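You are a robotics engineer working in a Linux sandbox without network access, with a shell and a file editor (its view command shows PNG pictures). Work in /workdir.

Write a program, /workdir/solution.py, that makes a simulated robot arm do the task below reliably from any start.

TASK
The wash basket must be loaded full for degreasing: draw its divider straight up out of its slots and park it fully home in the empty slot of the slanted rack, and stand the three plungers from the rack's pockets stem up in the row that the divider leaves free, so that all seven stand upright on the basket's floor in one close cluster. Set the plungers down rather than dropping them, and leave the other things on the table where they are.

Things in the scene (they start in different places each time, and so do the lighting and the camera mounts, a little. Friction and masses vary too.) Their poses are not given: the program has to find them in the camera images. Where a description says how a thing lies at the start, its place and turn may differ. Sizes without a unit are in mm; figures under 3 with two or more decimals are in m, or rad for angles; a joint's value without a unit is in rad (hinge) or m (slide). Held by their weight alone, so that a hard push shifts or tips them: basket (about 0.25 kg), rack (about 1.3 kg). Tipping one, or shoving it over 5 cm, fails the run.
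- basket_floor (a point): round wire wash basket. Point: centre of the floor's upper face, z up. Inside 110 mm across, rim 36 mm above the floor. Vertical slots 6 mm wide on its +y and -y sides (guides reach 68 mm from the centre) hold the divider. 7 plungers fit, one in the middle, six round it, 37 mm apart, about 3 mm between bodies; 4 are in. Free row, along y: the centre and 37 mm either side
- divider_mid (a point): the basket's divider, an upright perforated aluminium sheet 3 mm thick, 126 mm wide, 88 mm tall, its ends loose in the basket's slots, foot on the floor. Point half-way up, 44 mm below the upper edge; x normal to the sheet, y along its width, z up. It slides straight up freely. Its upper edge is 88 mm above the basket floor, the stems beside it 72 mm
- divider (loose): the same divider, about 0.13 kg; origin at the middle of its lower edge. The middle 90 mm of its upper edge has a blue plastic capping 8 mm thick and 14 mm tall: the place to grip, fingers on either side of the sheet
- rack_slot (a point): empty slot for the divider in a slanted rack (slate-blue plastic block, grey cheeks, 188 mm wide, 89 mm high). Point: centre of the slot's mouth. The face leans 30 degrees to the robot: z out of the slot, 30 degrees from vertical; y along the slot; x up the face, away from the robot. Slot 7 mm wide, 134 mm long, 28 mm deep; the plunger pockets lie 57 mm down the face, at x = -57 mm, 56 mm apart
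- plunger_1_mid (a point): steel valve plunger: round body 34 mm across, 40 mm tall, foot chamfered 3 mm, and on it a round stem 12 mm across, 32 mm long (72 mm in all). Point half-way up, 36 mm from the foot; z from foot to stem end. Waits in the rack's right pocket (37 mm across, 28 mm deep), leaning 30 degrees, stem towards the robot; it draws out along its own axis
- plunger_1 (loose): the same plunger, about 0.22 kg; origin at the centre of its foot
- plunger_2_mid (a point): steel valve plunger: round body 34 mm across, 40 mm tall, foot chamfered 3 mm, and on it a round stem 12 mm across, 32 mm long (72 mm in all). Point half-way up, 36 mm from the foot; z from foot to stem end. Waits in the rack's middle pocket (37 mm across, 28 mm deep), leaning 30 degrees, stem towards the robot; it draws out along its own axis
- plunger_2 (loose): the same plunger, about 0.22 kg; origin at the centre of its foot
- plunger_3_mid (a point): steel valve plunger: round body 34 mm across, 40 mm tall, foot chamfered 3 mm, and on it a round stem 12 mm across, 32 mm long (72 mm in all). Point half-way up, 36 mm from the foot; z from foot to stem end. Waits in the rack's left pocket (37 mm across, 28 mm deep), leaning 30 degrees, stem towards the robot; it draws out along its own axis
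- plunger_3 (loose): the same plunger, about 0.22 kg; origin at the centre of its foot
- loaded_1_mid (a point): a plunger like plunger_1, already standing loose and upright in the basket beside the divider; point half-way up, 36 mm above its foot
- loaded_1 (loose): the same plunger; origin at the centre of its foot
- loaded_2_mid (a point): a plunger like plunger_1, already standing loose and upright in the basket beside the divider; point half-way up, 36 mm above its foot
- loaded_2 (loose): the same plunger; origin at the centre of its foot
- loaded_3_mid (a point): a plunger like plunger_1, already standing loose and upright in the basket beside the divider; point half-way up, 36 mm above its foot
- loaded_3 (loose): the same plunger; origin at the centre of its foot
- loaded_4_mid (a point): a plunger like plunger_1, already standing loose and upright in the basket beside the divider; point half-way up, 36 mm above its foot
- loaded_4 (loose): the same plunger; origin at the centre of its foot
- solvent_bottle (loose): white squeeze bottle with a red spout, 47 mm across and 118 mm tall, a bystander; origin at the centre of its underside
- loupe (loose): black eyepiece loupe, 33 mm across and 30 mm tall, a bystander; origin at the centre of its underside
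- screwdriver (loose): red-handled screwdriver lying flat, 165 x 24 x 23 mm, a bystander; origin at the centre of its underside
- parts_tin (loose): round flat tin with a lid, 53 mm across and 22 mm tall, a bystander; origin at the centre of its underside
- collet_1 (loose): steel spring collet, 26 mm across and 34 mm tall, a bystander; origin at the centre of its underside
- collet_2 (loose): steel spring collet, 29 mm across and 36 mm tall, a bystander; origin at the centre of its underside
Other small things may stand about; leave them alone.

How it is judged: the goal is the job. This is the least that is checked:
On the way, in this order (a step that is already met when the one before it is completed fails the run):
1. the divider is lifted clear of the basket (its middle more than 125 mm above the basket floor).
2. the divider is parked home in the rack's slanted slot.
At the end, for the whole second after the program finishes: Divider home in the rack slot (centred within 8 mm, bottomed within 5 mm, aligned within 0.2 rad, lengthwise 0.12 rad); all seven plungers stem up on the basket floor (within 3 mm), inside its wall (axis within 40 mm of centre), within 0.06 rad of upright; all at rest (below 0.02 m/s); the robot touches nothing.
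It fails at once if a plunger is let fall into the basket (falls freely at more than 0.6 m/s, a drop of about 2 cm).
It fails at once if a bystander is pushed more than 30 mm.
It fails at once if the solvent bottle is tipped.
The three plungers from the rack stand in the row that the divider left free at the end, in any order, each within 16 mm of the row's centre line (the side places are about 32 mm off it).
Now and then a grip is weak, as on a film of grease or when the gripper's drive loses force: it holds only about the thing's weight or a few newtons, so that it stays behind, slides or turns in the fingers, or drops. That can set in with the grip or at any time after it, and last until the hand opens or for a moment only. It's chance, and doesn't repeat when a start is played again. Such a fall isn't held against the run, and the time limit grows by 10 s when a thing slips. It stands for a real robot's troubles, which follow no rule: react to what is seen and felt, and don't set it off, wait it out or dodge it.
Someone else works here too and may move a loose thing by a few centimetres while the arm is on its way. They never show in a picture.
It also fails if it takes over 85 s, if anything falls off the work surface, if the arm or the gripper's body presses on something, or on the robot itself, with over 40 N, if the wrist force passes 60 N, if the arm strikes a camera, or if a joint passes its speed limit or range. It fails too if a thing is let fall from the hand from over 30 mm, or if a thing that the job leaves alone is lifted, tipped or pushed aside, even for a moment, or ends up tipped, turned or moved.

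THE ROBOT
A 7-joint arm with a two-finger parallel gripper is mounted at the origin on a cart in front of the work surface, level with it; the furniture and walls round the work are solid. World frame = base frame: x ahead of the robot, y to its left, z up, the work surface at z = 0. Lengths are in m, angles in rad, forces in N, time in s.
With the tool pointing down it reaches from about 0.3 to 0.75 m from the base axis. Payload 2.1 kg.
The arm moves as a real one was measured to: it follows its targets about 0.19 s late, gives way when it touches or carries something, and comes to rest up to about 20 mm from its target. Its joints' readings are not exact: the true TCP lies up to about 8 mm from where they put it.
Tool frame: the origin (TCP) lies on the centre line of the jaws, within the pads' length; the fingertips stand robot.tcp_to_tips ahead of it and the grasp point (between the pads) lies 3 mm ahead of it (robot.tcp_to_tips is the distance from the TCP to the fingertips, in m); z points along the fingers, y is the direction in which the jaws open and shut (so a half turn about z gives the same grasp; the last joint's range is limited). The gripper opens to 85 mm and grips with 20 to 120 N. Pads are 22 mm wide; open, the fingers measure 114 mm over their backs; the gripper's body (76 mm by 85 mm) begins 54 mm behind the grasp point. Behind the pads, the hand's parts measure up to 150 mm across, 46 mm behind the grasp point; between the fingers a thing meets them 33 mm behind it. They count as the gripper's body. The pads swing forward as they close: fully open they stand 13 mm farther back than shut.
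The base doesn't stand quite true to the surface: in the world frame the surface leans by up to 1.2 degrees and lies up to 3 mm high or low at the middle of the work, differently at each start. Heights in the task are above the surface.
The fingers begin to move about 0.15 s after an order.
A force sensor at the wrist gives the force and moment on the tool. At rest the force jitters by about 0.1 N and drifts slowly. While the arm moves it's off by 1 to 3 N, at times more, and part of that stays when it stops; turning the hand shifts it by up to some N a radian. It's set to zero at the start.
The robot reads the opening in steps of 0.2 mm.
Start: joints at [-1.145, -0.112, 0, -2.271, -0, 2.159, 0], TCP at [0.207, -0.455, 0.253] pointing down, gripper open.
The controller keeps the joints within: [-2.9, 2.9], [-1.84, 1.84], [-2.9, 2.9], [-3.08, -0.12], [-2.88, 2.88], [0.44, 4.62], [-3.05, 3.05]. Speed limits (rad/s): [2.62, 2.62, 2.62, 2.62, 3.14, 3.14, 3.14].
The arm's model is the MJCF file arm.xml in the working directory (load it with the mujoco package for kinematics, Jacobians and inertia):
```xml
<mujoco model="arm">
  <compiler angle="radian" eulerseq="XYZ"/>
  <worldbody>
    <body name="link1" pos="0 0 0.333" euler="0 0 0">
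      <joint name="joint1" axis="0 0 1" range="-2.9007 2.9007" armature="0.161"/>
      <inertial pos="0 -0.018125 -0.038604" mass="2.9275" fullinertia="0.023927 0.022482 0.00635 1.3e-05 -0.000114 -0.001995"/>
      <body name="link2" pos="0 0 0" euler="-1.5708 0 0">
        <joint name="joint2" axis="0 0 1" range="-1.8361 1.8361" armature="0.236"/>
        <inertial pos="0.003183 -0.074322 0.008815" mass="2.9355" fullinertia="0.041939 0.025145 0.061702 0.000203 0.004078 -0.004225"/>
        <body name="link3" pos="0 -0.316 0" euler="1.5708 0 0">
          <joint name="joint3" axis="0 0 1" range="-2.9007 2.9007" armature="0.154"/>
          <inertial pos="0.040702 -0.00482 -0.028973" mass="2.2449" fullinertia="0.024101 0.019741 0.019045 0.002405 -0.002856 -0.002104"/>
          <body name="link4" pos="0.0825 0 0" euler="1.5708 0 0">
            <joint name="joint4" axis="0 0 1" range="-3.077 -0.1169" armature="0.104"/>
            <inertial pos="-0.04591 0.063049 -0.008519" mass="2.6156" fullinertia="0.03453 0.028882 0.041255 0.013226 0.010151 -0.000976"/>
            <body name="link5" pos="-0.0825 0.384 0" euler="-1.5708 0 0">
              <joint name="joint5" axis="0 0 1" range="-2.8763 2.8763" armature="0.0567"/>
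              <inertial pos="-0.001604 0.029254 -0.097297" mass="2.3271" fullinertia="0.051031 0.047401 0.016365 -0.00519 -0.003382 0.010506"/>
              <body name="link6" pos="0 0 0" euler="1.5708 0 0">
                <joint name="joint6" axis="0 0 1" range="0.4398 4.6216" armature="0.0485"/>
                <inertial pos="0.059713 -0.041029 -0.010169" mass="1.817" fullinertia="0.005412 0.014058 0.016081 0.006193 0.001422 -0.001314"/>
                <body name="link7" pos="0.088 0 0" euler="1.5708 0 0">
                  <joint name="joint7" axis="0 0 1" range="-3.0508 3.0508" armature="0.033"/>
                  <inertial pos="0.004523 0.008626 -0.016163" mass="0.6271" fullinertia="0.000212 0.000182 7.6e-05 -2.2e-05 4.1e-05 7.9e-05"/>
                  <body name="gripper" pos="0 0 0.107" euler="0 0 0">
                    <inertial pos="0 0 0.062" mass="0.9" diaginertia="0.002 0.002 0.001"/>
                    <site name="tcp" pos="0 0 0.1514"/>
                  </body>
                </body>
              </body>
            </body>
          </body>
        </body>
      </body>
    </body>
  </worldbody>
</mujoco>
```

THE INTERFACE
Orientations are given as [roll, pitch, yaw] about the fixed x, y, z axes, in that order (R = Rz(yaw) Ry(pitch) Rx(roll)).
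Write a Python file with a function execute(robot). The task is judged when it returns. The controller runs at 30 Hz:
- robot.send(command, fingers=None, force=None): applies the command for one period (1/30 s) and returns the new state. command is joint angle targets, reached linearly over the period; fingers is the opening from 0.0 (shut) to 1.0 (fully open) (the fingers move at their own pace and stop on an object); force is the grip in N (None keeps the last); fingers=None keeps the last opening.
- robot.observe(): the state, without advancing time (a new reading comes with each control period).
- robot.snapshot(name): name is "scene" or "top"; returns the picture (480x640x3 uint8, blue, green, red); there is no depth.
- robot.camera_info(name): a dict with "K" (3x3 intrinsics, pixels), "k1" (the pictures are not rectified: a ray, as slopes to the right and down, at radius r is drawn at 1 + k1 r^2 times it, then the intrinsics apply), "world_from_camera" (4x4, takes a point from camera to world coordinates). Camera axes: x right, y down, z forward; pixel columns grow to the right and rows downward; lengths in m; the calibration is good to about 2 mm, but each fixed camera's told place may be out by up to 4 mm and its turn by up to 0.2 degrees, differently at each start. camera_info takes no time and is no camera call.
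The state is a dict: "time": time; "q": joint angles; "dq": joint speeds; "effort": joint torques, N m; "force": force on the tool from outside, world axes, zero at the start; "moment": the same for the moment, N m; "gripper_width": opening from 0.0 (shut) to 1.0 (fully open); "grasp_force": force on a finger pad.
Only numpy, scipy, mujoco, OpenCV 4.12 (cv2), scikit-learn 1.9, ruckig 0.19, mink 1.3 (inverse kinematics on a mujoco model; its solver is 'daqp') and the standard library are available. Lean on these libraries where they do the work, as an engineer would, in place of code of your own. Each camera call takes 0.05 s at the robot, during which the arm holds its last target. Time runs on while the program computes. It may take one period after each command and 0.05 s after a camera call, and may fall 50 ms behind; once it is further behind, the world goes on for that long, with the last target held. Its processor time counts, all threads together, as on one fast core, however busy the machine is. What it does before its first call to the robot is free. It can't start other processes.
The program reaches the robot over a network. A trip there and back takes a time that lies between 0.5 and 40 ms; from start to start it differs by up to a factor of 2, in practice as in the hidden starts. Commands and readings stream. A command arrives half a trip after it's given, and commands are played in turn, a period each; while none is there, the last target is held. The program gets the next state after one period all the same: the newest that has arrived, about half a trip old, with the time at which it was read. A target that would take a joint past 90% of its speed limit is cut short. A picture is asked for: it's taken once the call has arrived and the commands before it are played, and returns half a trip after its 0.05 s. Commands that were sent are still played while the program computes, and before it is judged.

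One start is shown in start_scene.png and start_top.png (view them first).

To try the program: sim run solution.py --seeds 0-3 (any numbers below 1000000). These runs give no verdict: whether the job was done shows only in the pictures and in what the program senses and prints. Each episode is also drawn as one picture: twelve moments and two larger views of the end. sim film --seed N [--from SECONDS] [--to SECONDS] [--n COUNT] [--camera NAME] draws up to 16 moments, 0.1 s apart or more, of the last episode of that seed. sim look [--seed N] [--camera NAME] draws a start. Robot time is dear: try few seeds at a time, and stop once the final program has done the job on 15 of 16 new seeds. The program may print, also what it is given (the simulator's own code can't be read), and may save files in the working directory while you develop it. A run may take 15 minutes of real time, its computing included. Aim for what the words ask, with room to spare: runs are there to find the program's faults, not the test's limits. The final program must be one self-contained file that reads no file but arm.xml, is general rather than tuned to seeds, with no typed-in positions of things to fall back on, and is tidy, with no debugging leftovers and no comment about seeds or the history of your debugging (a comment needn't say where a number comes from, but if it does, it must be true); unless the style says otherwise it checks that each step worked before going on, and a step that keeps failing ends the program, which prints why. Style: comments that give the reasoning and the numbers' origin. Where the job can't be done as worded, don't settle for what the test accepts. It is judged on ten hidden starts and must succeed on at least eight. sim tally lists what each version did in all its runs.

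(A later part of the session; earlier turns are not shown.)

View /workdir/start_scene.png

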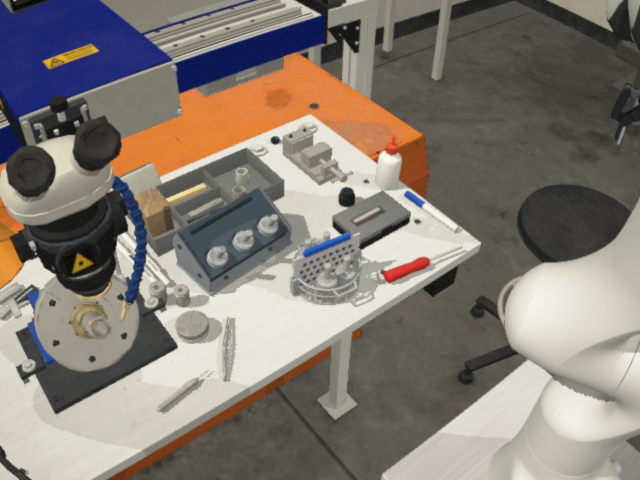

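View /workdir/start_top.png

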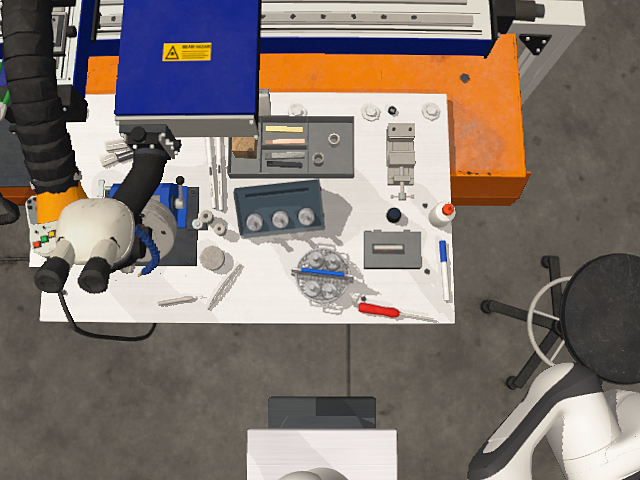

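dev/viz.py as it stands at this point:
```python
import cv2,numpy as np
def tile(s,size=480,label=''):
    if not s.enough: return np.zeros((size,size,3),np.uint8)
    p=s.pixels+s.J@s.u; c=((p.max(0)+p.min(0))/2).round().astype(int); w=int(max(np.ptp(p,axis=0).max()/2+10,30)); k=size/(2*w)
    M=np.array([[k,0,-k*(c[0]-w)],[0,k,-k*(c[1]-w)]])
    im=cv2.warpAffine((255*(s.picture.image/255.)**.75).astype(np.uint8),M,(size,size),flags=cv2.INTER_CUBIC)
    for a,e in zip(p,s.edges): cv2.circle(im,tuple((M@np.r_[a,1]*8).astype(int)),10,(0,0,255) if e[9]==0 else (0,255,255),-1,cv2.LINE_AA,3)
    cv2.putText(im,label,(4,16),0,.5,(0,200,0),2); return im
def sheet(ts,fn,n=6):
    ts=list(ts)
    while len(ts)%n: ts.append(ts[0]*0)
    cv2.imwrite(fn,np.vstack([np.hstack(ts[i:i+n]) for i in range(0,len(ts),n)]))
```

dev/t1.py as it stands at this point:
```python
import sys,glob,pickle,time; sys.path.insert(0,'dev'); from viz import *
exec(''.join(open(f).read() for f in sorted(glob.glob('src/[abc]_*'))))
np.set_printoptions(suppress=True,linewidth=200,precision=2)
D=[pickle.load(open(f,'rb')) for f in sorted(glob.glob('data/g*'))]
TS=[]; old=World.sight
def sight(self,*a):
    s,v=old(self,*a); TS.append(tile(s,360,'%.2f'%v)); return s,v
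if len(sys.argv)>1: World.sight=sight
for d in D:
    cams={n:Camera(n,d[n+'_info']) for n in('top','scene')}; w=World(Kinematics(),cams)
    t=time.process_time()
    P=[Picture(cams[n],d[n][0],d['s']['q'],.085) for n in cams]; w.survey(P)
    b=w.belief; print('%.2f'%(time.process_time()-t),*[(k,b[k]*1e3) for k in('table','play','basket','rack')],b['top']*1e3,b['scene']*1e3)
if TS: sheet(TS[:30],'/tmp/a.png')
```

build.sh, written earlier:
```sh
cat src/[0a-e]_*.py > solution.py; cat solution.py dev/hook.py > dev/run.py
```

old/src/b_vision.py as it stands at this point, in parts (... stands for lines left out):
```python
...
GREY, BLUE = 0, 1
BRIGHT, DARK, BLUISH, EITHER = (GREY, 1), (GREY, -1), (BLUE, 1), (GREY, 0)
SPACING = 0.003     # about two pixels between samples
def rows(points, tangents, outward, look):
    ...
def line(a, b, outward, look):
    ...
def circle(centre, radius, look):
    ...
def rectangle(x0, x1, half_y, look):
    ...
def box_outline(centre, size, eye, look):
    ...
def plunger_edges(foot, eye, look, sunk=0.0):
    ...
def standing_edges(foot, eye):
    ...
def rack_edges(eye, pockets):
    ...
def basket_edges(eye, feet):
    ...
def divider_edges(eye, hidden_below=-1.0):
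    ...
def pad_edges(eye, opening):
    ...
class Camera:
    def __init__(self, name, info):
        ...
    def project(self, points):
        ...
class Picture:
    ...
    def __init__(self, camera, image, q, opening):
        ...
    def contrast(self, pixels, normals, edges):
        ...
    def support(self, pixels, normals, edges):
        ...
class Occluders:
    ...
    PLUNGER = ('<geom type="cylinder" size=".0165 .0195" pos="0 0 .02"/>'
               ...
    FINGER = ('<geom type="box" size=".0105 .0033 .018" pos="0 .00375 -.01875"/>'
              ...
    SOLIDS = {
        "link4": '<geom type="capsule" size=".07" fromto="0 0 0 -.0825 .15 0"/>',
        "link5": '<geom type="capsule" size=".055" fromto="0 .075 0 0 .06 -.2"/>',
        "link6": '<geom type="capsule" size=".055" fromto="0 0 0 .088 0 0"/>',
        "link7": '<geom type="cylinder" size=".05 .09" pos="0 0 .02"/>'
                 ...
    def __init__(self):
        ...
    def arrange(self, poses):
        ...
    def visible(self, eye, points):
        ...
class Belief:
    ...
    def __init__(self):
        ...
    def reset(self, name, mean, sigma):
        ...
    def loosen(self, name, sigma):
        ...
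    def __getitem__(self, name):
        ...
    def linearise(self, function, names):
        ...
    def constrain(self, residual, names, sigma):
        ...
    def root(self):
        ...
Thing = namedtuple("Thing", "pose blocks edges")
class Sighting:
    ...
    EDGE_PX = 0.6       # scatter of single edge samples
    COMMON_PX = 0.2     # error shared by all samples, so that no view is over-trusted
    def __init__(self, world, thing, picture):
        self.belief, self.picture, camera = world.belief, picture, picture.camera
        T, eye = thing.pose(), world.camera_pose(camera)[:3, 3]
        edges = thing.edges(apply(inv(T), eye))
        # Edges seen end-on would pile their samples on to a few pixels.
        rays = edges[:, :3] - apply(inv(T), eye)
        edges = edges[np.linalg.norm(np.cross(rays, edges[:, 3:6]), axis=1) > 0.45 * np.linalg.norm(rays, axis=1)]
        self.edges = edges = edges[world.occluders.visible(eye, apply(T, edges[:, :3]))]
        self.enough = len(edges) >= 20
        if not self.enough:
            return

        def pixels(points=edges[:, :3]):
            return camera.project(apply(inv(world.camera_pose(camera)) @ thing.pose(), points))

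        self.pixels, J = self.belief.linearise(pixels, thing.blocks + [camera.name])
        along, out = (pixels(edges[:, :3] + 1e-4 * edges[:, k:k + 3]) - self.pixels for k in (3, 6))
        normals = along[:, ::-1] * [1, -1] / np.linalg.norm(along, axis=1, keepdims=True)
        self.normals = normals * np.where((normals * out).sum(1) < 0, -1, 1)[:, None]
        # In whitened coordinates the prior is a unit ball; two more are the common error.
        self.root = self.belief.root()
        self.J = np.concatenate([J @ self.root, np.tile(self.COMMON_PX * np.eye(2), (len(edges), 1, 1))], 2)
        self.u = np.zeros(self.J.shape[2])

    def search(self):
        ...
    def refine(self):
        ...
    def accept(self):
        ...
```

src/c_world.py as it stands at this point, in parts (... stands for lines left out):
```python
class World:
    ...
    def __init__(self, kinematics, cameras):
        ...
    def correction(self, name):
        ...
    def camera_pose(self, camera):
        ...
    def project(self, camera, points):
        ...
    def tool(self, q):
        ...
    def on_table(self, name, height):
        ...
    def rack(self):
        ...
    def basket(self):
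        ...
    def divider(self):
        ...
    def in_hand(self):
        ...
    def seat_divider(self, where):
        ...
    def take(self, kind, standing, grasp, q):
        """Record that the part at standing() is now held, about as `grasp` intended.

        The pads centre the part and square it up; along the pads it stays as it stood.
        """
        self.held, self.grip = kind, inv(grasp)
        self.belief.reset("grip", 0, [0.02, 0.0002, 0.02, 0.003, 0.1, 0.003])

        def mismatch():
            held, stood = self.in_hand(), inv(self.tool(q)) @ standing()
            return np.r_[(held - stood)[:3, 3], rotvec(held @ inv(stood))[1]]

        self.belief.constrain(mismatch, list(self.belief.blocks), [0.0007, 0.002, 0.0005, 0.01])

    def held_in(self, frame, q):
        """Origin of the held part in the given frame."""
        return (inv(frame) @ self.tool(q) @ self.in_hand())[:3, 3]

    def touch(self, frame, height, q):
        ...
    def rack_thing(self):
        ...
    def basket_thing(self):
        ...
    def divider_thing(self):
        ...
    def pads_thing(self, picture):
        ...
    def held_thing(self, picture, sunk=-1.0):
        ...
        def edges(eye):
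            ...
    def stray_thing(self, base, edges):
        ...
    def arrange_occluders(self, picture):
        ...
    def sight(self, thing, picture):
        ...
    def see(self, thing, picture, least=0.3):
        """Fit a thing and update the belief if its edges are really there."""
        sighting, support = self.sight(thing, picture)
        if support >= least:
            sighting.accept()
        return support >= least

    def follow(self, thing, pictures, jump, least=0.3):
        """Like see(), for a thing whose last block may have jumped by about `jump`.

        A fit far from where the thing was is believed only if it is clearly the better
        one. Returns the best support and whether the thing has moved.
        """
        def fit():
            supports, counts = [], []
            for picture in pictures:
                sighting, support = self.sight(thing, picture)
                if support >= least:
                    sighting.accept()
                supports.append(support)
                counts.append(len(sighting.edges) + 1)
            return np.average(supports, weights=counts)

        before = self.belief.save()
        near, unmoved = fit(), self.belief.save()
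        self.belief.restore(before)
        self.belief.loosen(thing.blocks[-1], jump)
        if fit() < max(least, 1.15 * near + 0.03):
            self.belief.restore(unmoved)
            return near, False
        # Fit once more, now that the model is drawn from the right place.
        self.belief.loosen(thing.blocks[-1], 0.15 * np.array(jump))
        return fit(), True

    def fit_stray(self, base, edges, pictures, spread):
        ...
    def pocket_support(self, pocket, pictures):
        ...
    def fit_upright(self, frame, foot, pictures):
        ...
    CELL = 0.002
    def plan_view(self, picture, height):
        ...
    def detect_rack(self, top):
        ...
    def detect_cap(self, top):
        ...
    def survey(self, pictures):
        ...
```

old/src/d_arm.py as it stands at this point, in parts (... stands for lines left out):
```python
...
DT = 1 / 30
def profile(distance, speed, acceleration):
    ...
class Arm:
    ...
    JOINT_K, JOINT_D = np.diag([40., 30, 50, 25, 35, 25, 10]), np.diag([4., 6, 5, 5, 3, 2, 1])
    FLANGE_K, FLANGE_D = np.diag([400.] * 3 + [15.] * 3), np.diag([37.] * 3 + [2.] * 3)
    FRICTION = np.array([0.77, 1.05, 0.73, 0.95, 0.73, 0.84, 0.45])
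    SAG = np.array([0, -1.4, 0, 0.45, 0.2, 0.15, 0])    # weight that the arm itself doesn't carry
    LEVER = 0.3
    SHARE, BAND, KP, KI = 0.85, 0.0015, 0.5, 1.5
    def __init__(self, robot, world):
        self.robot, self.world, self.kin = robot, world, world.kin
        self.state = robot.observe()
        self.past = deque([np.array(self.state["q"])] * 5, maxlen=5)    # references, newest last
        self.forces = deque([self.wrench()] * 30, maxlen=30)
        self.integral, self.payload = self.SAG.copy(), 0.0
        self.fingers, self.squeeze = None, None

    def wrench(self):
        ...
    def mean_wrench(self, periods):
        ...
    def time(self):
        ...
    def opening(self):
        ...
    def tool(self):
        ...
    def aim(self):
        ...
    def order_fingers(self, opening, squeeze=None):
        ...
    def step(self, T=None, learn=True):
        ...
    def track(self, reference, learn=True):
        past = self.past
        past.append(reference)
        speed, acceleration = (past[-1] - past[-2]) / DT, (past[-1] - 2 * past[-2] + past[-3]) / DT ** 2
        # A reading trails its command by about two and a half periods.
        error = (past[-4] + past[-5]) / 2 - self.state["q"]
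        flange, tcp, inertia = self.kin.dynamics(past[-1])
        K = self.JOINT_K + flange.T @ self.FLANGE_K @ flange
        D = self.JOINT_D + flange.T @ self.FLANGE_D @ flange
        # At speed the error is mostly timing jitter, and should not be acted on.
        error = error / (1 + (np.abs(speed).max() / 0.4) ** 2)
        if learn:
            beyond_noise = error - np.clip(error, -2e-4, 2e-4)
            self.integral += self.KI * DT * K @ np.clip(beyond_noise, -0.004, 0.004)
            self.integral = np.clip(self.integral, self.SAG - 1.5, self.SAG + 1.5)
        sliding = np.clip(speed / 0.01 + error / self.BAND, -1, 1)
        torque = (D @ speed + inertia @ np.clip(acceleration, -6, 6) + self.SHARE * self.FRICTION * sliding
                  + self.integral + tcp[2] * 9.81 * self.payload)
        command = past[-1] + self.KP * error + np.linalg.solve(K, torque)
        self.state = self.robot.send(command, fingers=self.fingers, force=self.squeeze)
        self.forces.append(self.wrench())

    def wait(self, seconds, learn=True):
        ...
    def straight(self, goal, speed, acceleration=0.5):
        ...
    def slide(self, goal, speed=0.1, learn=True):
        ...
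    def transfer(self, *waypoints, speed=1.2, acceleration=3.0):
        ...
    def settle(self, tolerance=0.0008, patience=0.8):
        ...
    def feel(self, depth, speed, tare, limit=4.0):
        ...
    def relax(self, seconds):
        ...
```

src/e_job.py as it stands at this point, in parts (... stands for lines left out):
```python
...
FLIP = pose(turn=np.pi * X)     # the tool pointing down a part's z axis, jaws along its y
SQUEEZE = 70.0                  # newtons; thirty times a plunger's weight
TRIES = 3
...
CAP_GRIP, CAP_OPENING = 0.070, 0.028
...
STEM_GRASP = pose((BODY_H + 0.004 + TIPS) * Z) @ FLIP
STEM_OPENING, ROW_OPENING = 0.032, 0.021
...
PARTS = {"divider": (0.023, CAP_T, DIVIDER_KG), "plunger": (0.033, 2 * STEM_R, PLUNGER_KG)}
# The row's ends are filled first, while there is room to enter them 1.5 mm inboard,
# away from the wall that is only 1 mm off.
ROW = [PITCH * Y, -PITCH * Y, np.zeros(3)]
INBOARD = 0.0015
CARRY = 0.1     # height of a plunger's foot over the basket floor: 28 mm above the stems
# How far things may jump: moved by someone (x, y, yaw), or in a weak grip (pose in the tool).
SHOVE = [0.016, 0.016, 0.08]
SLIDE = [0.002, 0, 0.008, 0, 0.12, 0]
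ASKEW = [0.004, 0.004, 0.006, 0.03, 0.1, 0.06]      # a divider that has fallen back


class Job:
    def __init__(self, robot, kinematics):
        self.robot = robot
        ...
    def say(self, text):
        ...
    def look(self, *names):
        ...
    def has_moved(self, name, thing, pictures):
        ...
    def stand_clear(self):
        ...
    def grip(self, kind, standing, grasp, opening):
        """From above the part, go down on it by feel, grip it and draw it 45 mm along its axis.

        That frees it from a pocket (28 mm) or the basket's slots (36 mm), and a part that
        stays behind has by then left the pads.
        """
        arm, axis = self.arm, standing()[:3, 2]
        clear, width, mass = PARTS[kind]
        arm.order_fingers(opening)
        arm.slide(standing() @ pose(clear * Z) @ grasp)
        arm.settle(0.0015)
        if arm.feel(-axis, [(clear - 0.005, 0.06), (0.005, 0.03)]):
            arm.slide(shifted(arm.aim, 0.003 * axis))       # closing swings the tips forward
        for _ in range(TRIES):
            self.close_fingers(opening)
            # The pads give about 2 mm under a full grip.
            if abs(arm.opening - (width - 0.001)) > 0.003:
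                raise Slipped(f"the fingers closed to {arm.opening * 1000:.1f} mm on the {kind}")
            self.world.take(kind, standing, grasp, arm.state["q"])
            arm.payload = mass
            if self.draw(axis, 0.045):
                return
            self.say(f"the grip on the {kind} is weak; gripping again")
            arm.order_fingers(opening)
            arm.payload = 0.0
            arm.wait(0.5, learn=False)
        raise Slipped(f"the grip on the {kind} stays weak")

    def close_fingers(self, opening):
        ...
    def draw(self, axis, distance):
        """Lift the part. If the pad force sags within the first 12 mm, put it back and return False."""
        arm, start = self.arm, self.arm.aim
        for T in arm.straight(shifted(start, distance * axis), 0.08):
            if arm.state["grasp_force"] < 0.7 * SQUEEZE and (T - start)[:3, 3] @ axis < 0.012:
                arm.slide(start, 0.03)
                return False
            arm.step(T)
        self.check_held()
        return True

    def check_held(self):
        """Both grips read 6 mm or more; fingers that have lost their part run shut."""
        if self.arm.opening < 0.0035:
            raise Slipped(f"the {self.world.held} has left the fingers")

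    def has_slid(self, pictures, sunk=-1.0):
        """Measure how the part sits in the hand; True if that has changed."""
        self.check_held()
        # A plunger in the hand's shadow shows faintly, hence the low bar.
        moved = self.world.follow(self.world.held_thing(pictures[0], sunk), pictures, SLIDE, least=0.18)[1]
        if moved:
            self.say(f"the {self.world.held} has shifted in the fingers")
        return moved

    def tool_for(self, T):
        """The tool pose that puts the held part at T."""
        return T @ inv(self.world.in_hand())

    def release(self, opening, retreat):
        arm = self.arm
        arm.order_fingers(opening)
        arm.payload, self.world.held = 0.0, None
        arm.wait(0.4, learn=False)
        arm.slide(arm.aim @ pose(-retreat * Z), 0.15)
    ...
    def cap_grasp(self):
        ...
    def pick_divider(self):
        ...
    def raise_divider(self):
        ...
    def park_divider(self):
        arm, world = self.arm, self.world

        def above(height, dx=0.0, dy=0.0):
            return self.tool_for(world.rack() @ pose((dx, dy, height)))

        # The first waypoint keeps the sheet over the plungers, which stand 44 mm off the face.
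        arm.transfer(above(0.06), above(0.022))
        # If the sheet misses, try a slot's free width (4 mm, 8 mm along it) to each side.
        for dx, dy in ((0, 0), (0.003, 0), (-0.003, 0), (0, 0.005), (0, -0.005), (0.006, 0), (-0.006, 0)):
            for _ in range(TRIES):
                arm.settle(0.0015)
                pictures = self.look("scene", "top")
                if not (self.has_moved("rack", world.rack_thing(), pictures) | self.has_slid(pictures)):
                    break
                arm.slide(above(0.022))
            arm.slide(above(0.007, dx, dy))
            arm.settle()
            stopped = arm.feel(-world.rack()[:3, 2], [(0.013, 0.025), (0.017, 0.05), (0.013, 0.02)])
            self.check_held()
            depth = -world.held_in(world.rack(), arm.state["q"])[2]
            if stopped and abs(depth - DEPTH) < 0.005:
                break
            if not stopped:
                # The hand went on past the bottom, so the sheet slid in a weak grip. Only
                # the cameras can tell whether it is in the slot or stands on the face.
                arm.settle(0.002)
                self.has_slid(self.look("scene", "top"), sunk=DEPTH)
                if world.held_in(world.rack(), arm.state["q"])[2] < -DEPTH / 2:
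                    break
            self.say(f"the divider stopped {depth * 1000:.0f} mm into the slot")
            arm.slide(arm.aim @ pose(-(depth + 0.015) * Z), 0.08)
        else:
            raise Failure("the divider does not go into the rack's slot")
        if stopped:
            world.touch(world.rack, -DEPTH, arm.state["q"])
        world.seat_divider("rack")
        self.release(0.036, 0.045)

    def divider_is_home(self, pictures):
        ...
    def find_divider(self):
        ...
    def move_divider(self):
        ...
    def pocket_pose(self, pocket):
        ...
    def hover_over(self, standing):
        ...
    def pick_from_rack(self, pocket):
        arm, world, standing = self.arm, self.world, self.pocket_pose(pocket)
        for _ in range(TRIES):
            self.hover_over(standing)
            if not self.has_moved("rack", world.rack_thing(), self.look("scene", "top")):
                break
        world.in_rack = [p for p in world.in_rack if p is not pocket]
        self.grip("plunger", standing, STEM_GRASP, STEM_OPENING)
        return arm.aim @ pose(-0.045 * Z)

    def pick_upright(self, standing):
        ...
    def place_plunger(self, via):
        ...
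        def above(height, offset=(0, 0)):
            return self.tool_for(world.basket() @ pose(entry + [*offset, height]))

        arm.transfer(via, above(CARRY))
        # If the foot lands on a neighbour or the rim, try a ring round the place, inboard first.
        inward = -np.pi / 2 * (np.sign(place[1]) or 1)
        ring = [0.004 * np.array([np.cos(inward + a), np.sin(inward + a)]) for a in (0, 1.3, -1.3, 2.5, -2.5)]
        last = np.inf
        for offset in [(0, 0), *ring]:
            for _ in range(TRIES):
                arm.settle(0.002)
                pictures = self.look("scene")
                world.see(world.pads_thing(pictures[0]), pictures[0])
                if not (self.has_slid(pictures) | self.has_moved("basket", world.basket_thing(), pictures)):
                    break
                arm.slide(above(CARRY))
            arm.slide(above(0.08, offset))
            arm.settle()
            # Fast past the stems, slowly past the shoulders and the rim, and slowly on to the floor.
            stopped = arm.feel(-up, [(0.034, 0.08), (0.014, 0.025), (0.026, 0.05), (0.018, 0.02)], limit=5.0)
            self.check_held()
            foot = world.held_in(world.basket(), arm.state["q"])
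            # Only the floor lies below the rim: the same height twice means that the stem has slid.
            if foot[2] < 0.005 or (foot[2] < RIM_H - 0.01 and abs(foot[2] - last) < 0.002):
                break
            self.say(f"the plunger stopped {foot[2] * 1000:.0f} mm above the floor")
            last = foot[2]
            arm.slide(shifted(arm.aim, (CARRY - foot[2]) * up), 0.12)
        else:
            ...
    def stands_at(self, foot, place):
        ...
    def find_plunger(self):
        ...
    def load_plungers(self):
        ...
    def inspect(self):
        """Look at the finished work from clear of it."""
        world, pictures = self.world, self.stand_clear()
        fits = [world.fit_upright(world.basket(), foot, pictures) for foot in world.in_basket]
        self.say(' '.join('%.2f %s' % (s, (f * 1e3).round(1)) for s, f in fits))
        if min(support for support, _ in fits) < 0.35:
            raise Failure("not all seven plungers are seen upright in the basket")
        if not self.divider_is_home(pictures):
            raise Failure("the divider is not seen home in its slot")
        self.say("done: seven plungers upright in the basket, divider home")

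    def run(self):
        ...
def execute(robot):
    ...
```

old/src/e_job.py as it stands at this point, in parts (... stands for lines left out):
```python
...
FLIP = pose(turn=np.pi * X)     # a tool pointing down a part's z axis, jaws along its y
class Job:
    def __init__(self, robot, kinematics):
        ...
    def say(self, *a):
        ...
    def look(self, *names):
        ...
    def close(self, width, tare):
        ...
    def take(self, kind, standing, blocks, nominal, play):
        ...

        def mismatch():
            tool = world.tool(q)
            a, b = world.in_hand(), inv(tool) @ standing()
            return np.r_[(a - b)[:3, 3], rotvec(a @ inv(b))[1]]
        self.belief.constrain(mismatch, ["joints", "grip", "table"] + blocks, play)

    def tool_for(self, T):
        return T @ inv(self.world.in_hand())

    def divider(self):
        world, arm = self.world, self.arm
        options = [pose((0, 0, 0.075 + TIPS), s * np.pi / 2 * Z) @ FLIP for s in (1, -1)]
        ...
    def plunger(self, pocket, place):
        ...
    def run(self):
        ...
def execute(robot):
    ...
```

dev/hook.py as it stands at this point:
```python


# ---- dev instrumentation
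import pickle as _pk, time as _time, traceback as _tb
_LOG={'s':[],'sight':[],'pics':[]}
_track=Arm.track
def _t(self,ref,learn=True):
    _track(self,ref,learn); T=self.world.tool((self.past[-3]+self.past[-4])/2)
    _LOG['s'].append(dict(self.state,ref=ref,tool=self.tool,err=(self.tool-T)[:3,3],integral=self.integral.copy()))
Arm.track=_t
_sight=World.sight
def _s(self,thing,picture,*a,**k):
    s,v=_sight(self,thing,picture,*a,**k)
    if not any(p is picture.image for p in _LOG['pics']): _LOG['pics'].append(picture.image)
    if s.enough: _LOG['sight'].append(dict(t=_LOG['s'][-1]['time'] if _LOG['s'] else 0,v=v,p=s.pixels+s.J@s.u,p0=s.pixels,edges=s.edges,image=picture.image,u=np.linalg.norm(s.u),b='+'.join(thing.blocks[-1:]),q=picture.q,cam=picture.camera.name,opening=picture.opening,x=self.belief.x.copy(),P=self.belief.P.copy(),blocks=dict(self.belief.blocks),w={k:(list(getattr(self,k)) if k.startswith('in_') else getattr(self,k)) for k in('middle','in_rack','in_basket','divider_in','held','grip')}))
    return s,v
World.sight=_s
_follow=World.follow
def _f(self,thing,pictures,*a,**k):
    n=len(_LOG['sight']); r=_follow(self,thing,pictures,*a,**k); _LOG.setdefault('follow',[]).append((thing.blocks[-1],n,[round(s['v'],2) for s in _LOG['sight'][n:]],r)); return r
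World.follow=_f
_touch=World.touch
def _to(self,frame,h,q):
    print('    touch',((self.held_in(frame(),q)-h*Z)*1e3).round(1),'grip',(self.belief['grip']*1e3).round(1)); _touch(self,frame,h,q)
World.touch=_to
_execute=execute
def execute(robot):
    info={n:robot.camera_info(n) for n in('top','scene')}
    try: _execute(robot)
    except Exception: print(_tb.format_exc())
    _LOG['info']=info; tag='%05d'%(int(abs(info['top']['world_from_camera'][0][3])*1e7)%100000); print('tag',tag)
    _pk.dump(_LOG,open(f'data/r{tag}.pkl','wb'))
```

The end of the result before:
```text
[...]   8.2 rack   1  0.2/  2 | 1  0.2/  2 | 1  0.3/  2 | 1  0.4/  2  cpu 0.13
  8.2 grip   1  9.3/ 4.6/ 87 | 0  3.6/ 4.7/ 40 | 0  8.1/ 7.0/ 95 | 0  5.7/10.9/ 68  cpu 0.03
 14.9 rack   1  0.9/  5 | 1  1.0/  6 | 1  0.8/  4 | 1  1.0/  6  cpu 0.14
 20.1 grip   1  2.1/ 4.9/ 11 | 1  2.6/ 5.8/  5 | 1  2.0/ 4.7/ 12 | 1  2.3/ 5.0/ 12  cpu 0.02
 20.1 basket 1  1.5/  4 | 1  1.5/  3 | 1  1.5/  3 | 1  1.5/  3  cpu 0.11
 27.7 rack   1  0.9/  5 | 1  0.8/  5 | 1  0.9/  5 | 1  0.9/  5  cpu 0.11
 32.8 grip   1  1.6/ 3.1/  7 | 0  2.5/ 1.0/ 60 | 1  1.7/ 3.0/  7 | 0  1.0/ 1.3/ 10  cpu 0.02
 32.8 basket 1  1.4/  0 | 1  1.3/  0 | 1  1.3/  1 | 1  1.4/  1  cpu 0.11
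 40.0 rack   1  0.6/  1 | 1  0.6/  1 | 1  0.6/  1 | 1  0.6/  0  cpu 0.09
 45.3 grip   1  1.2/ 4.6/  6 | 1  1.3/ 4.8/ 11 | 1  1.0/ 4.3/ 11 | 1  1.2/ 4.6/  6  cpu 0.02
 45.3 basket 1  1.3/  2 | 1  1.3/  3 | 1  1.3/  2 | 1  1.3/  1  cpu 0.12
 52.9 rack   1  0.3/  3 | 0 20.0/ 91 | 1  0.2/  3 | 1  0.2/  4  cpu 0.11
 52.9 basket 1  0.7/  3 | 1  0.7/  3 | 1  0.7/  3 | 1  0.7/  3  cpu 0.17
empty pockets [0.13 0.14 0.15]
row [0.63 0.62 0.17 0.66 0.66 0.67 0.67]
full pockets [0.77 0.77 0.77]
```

```bash
cd /workdir; cat > dev/t8.py <<'E'
import sys,pickle,glob; sys.path.insert(0,'dev'); from viz import *
from types import SimpleNamespace as N
T=[]
for f in sorted(glob.glob('data/r*.pkl'))[:4]:
    L=pickle.load(open(f,'rb'))
    for b,n,v,_ in L['follow']:
        s=L['sight'][n]
        if b=='grip' and s['w']['held']=='plunger':
            a=L['sight'][n-1]; o=L['sight'][n+1]
            p=np.vstack([s['p0'],a['p'],o['p']]); e=np.vstack([s['edges'],a['edges'],o['edges']]); e[-len(o['p']):,9]=1
            T.append(tile(N(enough=1,pixels=p,J=np.zeros((1,2,1)),u=np.zeros(1),picture=N(image=s['image']),edges=e),500,'%s %.1f pads %.2f'%(f,s['t'],a['v'])))
sheet(T,'/tmp/a.png',4)
E
python dev/t8.py
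```

View /tmp/a.png

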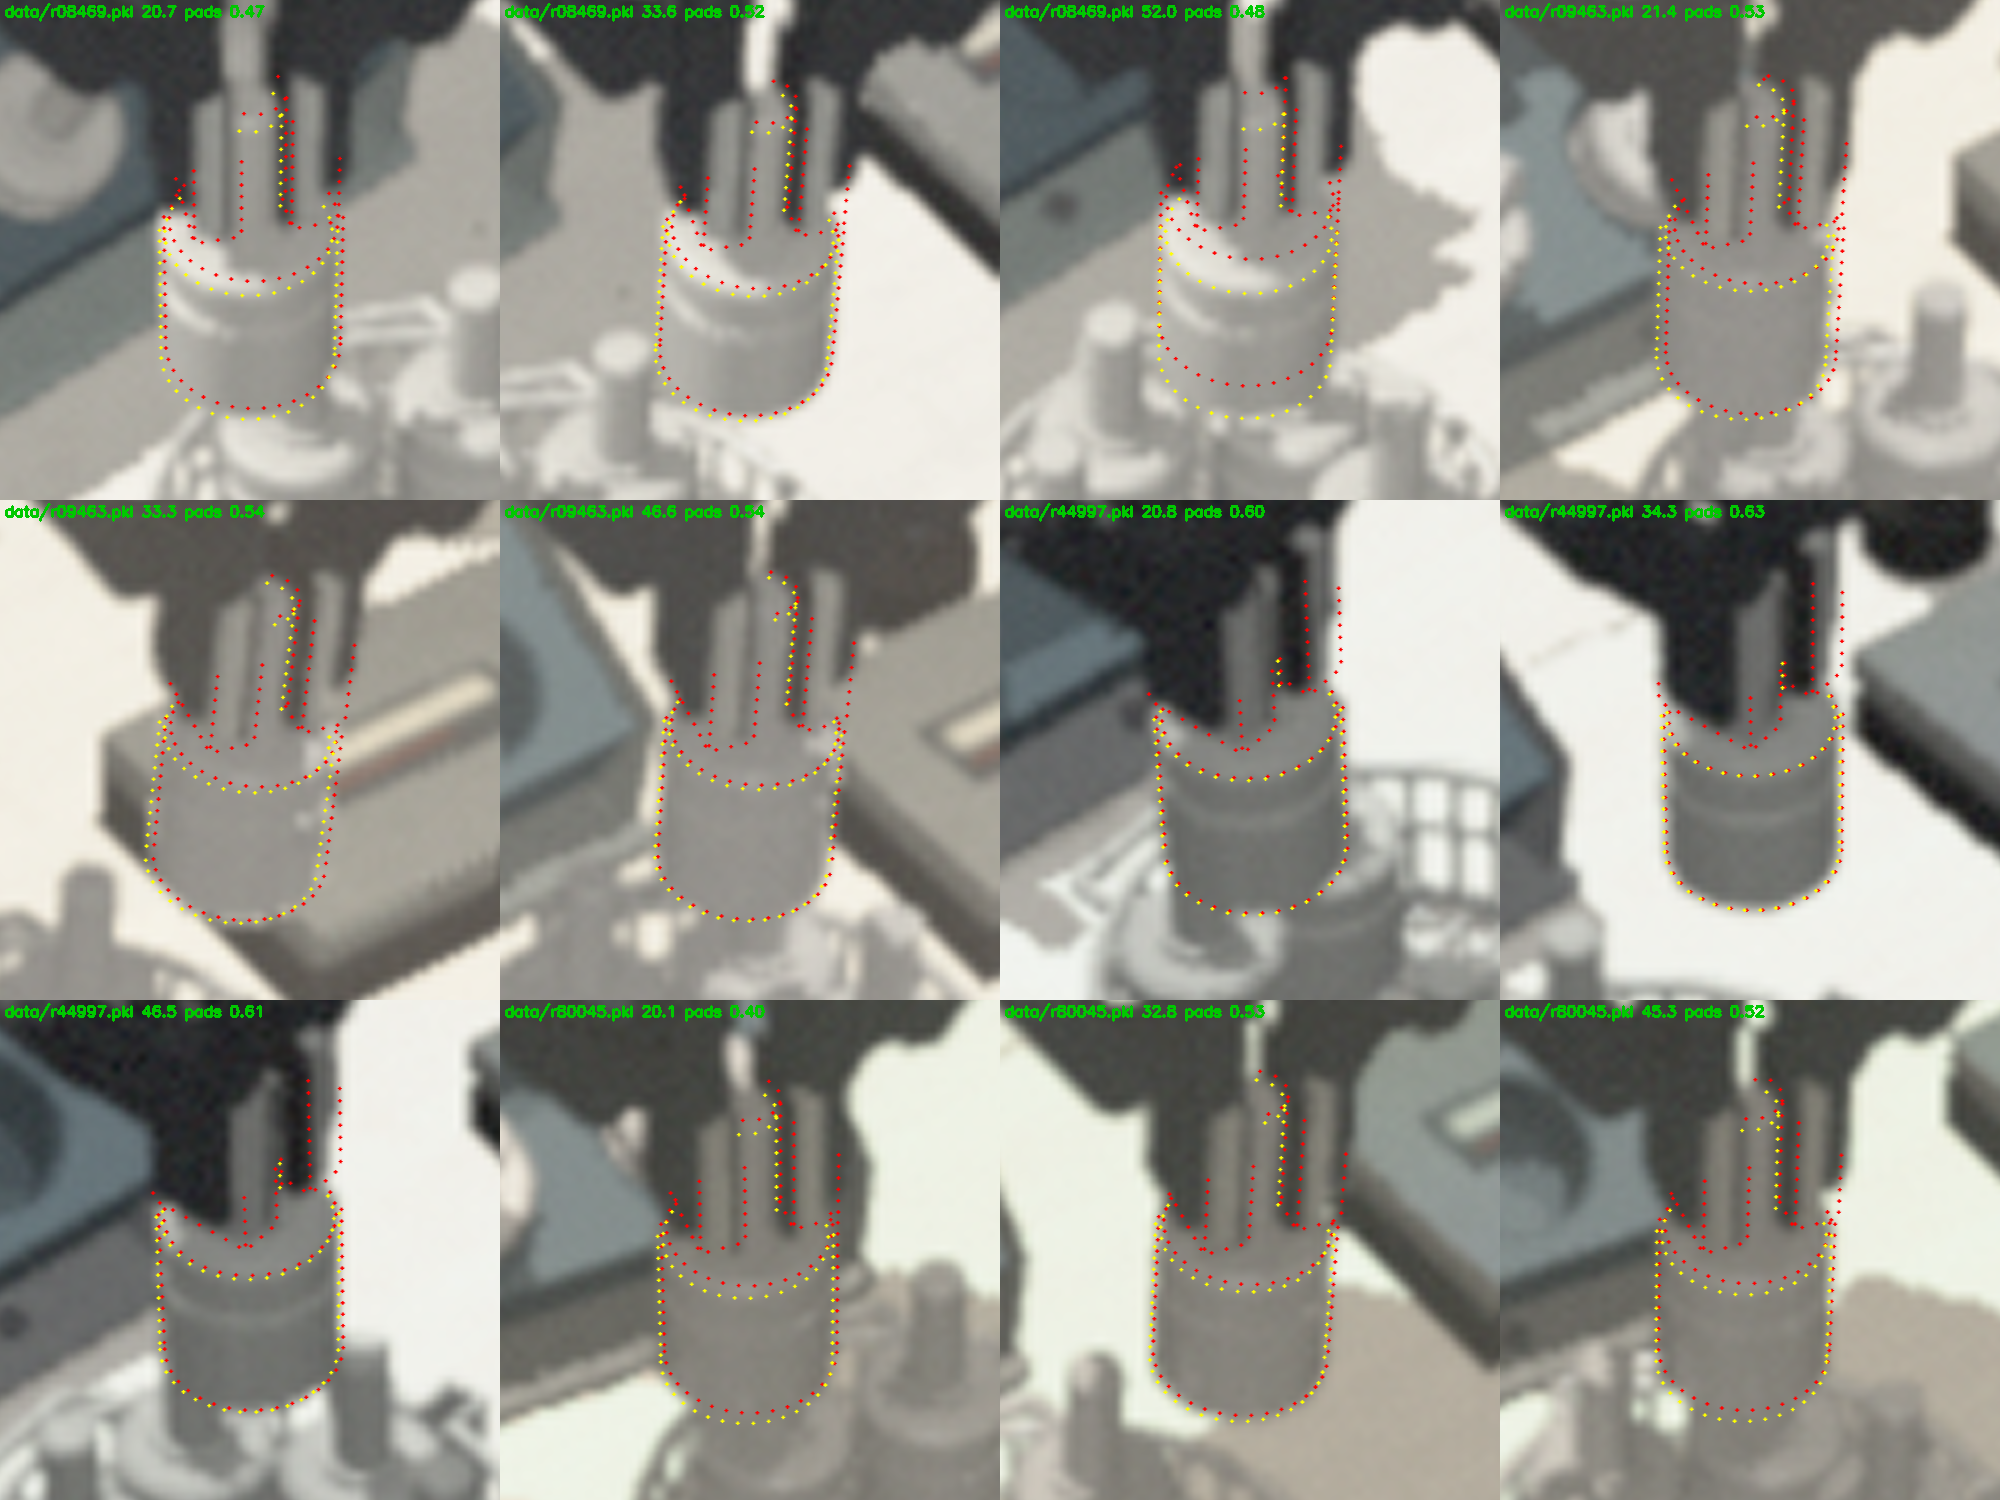

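```bash
cd /workdir; python - <<'E'
s=open('src/b_vision.py').read()
a=s.index("        # Edges seen end-on"); b=s.index("        self.edges = edges")
s=s[:a]+'''        # Thin out edges seen end-on, which would pile their samples on to a few pixels.
        rays = edges[:, :3] - apply(inv(T), eye)
        sine = np.linalg.norm(np.cross(rays, edges[:, 3:6]), axis=1) / np.linalg.norm(rays, axis=1)
        share = np.clip(2 * sine - 0.3, 0, 1)
        edges = edges[np.diff(np.floor(np.cumsum(share)), prepend=0) > 0]
'''+s[b:]
open('src/b_vision.py','w').write(s)
s=open('src/c_world.py').read()
s=s.replace("[0.0007, 0.002, 0.0005, 0.01])","[0.0015, 0.002, 0.001, 0.01])")
s=s.replace("1.15 * near + 0.03","1.1 * near + 0.02").replace("def follow(self, thing, pictures, jump, least=0.3)","def follow(self, thing, pictures, jump, least=0.25)")
open('src/c_world.py','w').write(s)
s=open('src/d_arm.py').read()
s=s.replace('''        self.fingers, self.squeeze = None, None
''','''        self.fingers, self.squeeze = None, None
        self.weakest = np.inf       # least pad force since this was last reset
''').replace('''        self.forces.append(self.wrench())
''','''        self.forces.append(self.wrench())
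        self.weakest = min(self.weakest, self.state["grasp_force"])
''')
open('src/d_arm.py','w').write(s)
s=open('src/e_job.py').read()
a=s.index("    def has_slid"); b=s.index("    def tool_for")
s=s[:a]+'''    def has_slid(self, pictures, sunk=-1.0):
        """Measure how the part sits in the hand; True if it has clearly shifted."""
        arm, world = self.arm, self.world
        self.check_held()
        if arm.weakest < WEAK:      # then even a small shift is to be believed
            self.say(f"the grip on the {world.held} has sagged to {arm.weakest:.0f} N")
            world.belief.loosen("grip", 0.5 * SLIDE)
        arm.weakest = np.inf
        moved = world.follow(world.held_thing(pictures[0], sunk), pictures, SLIDE)[1]
        if moved:
            self.say(f"the {world.held} has shifted in the fingers")
        return moved

'''+s[b:]
s=s.replace("SLIDE = [0.002, 0, 0.008, 0, 0.12, 0]","SLIDE = np.array([0.0015, 0, 0.008, 0, 0.12, 0])")
s=s.replace("TRIES = 3\n","WEAK = 0.7 * SQUEEZE            # a sound grip reads within 3 N of the order\nTRIES = 3\n").replace('< 0.7 * SQUEEZE and','< WEAK and')
s=s.replace("            arm.payload = mass\n","            arm.payload, arm.weakest = mass, np.inf\n")
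a=s.index("            stopped = arm.feel(-world.rack()"); b=s.index("        world.seat_divider(\"rack\")")
s=s[:a]+'''            # Slowly through the mouth and on to the bottom, faster in between.
            stopped = arm.feel(-world.rack()[:3, 2], [(0.013, 0.025), (0.017, 0.05), (0.013, 0.02)])
            self.check_held()
            travel = -world.held_in(world.rack(), arm.state["q"])[2]
            if not stopped or arm.weakest < WEAK:
                # The sheet may have slid up in the fingers, and then only the cameras can
                # tell whether it is in the slot or stands on the face.
                arm.wait(0.15, learn=False)
                self.has_slid(self.look("scene", "top"), sunk=DEPTH)
                stopped = False
            depth = -world.held_in(world.rack(), arm.state["q"])[2]
            if depth > DEPTH / 2:
                break
            self.say(f"the divider stopped {depth * 1000:.0f} mm into the slot")
            world.belief.loosen("grip", 0.25 * SLIDE)
            arm.slide(shifted(arm.aim, (travel + 0.022) * world.rack()[:3, 2]), 0.08)
        else:
            raise Failure("the divider does not go into the rack's slot")
        if stopped and abs(depth - DEPTH) < 0.004:
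            world.touch(world.rack, -DEPTH, arm.state["q"])
'''+s[b:]
s=s.replace('''            if not self.has_moved("rack", world.rack_thing(), self.look("scene", "top")):
                break
''','''            pictures = self.look("scene", "top")
            if not self.has_moved("rack", world.rack_thing(), pictures):
                break
        self.has_moved("basket", world.basket_thing(), pictures[:1])
''')
s=s.replace('''            arm.slide(shifted(arm.aim, (CARRY - foot[2]) * up), 0.12)
''','''            world.belief.loosen("grip", 0.25 * SLIDE)
            world.belief.loosen("basket", 0.1 * SHOVE)
            arm.slide(shifted(arm.aim, (CARRY - foot[2]) * up), 0.12)
            if foot[2] > BODY_H + 0.015:        # on a stem: far out, so get a good look
                self.stand_clear()
                arm.transfer(above(CARRY + 0.03), above(CARRY))
''').replace("SHOVE = [0.016, 0.016, 0.08]","SHOVE = np.array([0.016, 0.016, 0.08])")
s=s.replace("        self.say(' '.join('%.2f %s' % (s, (f * 1e3).round(1)) for s, f in fits))\n","")
open('src/e_job.py','w').write(s)
s=open('dev/hook.py').read()
s=s.replace("_execute=execute",'''_fu=World.fit_upright
def _u(self,*a):
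    r=_fu(self,*a); print('%.2f(%.1f %.1f)'%(r[0],*r[1][:2]*1e3),end=' '); return r
World.fit_upright=_u
_dh=Job.divider_is_home
def _d(self,p):
    r=_dh(self,p); print('play',(self.world.belief['play']*1e3).round(1)); return r
Job.divider_is_home=_d
_execute=execute''')
open('dev/hook.py','w').write(s)
E
sh dev/build.sh; OMP_NUM_THREADS=1 python dev/t1.py | cut -c1-150
# fault-injection variants, for testing the recovery paths only
cat > dev/f1.py <<'E'

_n={'draw':0,'feel':0}
_draw=Job.draw
def _dr(self,axis,d):
    _n['draw']+=1; a=self.arm
    if _n['draw'] in (1,4):   # part stays behind
        print('INJECT stays behind'); a.order_fingers(.02); a.wait(.3); a.slide(shifted(a.aim,d*axis),.08); a.order_fingers(0,SQUEEZE); a.wait(.4); self.check_held()
    if _n['draw']==3:
        print('INJECT weak reading'); a.order_fingers(0,20); r=_draw(self,axis,d); return r
    return _draw(self,axis,d)
Job.draw=_dr
E
cat > dev/f2.py <<'E'

_n={'div':0,'pl':0}
_feel=Arm.feel
def _fe(self,axis,legs,limit=4.0):
    w=self.world
    if w.held=='divider':
        _n['div']+=1
        if _n['div']==1: print('INJECT miss slot'); self.slide(shifted(self.aim,.005*w.rack()[:3,0])); self.settle()
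    if w.held=='plunger':
        _n['pl']+=1
        if _n['pl']==1: print('INJECT 4.5mm off'); self.slide(shifted(self.aim,.0045*w.basket()[:3,0])); self.settle()
        if _n['pl']==2: print('INJECT 9mm off'); self.slide(shifted(self.aim,-.009*w.basket()[:3,1])); self.settle()
        if _n['pl']==4:
            print('INJECT drop'); _feel(self,axis,[(.064,.05)]); self.order_fingers(.018); self.wait(.5); self.slide(shifted(self.aim,-.03*axis)); self.order_fingers(0,SQUEEZE); self.wait(.4); return False
    return _feel(self,axis,legs,limit)
Arm.feel=_fe
E
cat > dev/f3.py <<'E'

_n={'g':0}
_grip=Job.grip; _take=World.take
def _g(self,kind,standing,grasp,opening):
    _n['g']+=1; k=_n['g']
    off={1:pose(-.005*Z,.07*Y),2:pose(-.012*Z),3:pose(-.005*Z,.2*Y),4:pose(-.008*Z,-.2*Y)}.get(k,np.eye(4)); print('INJECT grip offset',k)
    _grip(self,kind,standing,grasp@off,opening)
    self.world.grip=off@self.world.grip     # the program is left believing in the nominal grip
Job.grip=_g
E
for i in 1 2 3; do cat dev/run.py dev/f$i.py > dev/run$i.py; done; rm -f old/r*.pkl; mv data/r*.pkl old/
sim run dev/run1.py --seeds 12; sim run dev/run2.py --seeds 13;  sim run dev/run3.py --seeds 14
```

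```text
0.47 ('table', array([-0.48,  2.53,  7.13])) ('play', array([ 0.2 , -0.09,  0.07,  0.13, -1.57, -2.  ])) ('basket', array([457.33,  68.86, 320.08])) (
0.35 ('table', array([ -0.07,   3.74, -27.92])) ('play', array([-0.  , -0.07, -0.05,  0.53, -3.36,  0.41])) ('basket', array([455.84,  49.83,  69.29])
0.32 ('table', array([ -1.29,   7.59, -15.98])) ('play', array([ 0.28,  0.05, -0.01, -0.03,  7.66,  1.96])) ('basket', array([ 460.92,   84.85, -330.5
0.32 ('table', array([ 0.51, 13.26, -9.69])) ('play', array([ 0.33,  0.93,  0.1 , -0.08,  7.28,  0.83])) ('basket', array([ 471.86,   34.34, -390.07])
0.34 ('table', array([-0.35, 12.25, -6.82])) ('play', array([ 0.6 ,  0.55,  0.02,  0.53,  6.03, -4.99])) ('basket', array([453.88,  67.93, 151.44])) (
0.34 ('table', array([-0.36, -2.13, -0.02])) ('play', array([ 0.31, -0.43,  0.1 ,  0.22,  6.93,  2.82])) ('basket', array([ 483.97,   35.38, -339.13])
0.33 ('table', array([ 0.63, -2.79,  5.99])) ('play', array([ 0.32, -0.63,  0.06,  0.57,  3.28,  0.33])) ('basket', array([463.15,  73.97, 298.94])) (
0.48 ('table', array([  0.43,  12.92, -18.36])) ('play', array([0.3 , 0.41, 0.01, 0.18, 4.25, 3.92])) ('basket', array([ 461.78,  117.27, -225.26])) (
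seed 12: ran (68.69 s, 0.99 s of it while the program computed)
  peaks (forces smoothed over 0.04 s; joint_speed as a share of its limit): {'wrist_N': 6.34, 'joint_speed': 0.78}
  printed:
    INJECT stays behind
      6.3 s  the divider has left the fingers
     14.9 s  divider drawn
        touch [ 0.9 -0.1 -0.7] grip [-0.9  0.2  0.1 -1.1 -5.6  1. ]
    play [ 1.600e+00 -8.000e-01 -0.000e+00  1.000e-01 -1.357e+02 -1.000e-01]
     22.6 s  divider parked
    INJECT weak reading
        touch [ 1.1 36.6 -1.9] grip [ 0.2 -0.2  2.1  0.7  1.1 -0. ]
     31.8 s  5 plungers in the basket
    INJECT stays behind
     38.5 s  the plunger has left the fingers
        touch [  1.  -34.7  -0.5] grip [-0.1 -0.1  1.  -0.9  2.9  0. ]
     52.4 s  6 plungers in the basket
        touch [ 1.   1.  -1.1] grip [ 0.2 -0.1  1.3 -0.3  2.3  0. ]
     64.1 s  7 plungers in the basket
    0.61(33.3 18.6) 0.59(32.5 -18.9) 0.69(-31.5 18.7) 0.68(-31.3 -18.9) 0.62(0.5 37.2) 0.59(0.2 -34.1) 0.62(-0.1 1.5) play [ 1.500e+00 -7.000e-01 -1.000e-01 -1.000e-01 -1.341e+02  1.000e-01]
     67.1 s  done: seven plungers upright in the basket, divider home
    tag 67389
seed 12 drawn, picture: /workdir/pics/film_21_12.png
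1 run
seed 13: ran (65.29 s, 1.23 s of it while the program computed)
  peaks (forces smoothed over 0.04 s; joint_speed as a share of its limit): {'wrist_N': 7.07, 'joint_speed': 0.45}
  printed:
      6.8 s  divider drawn
    INJECT miss slot
     11.2 s  the divider stopped 2 mm into the slot
     13.6 s  the divider stopped 0 mm into the slot
        touch [-1.2  0.4 -3.5] grip [0.6 0.2 0.2 3.4 9.5 1.6]
    play [ 1.700e+00 -2.000e-01 -0.000e+00  1.000e-01 -1.314e+02  1.600e+00]
     20.4 s  divider parked
     20.4 s  the basket has been moved
     25.8 s  the grip on the plunger has sagged to 28 N
     25.8 s  the basket has been moved
    INJECT 4.5mm off
     31.8 s  5 plungers in the basket
    INJECT 9mm off
     42.7 s  the plunger stopped 36 mm above the floor
        touch [  1.3 -31.4  -2.1] grip [-0.2 -0.1  3.2 -0.7  0.6 -0. ]
     48.0 s  6 plungers in the basket
    INJECT drop
     59.7 s  the plunger has left the fingers
    0.57(-1.0 2.5)  62.5 s  7 plungers in the basket
    0.55(32.3 19.0) 0.59(32.4 -18.8) 0.65(-32.4 18.3) 0.58(-32.4 -18.4) 0.62(2.1 36.9) 0.56(0.2 -32.2) 0.59(-1.4 3.2) play [   1.6   -0.    -0.2   -0.3 -136.7    5.1]
     63.6 s  done: seven plungers upright in the basket, divider home
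    tag 91996
seed 13 drawn, picture: /workdir/pics/film_22_13.png
1 run
seed 14: ran (56.56 s, 0.91 s of it while the program computed)
  peaks (forces smoothed over 0.04 s; joint_speed as a share of its limit): {'wrist_N': 5.66, 'joint_speed': 0.59}
  printed:
    INJECT grip offset 1
      6.8 s  divider drawn
        touch [ 1.6 -0.9  3.9] grip [ -0.4   0.    3.5  -1.6 -13.    1.9]
    play [ 1.700e+00  6.000e-01 -0.000e+00 -1.000e-01 -1.284e+02 -7.000e-01]
     14.6 s  divider parked
    INJECT grip offset 2
     19.6 s  the plunger has shifted in the fingers
        touch [ 2.5 35.8 -2. ] grip [-0.8 -0.  15.7 -0.3  3.6  0. ]
     24.3 s  5 plungers in the basket
    INJECT grip offset 3
     33.1 s  the plunger has shifted in the fingers
        touch [  3.8 -35.9   0.2] grip [-2.300e+00  0.000e+00  6.000e+00 -1.300e+00 -2.008e+02 -1.000e-01]
     38.1 s  6 plungers in the basket
    INJECT grip offset 4
     47.3 s  the plunger has shifted in the fingers
        touch [1.5 0.3 0.6] grip [  1.5  -0.    9.8  -1.4 193.6   0. ]
     52.0 s  7 plungers in the basket
    0.49(32.8 17.1) 0.48(32.8 -18.9) 0.58(-31.7 18.6) 0.23(-32.2 -17.5) 0.57(2.1 36.3) 0.38(3.7 -35.8) 0.52(0.6 0.6)  54.8 s  stopped: not all seven plungers are seen upright in the basket
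    tag 68842
seed 14 drawn, picture: /workdir/pics/film_23_14.png
1 run
```

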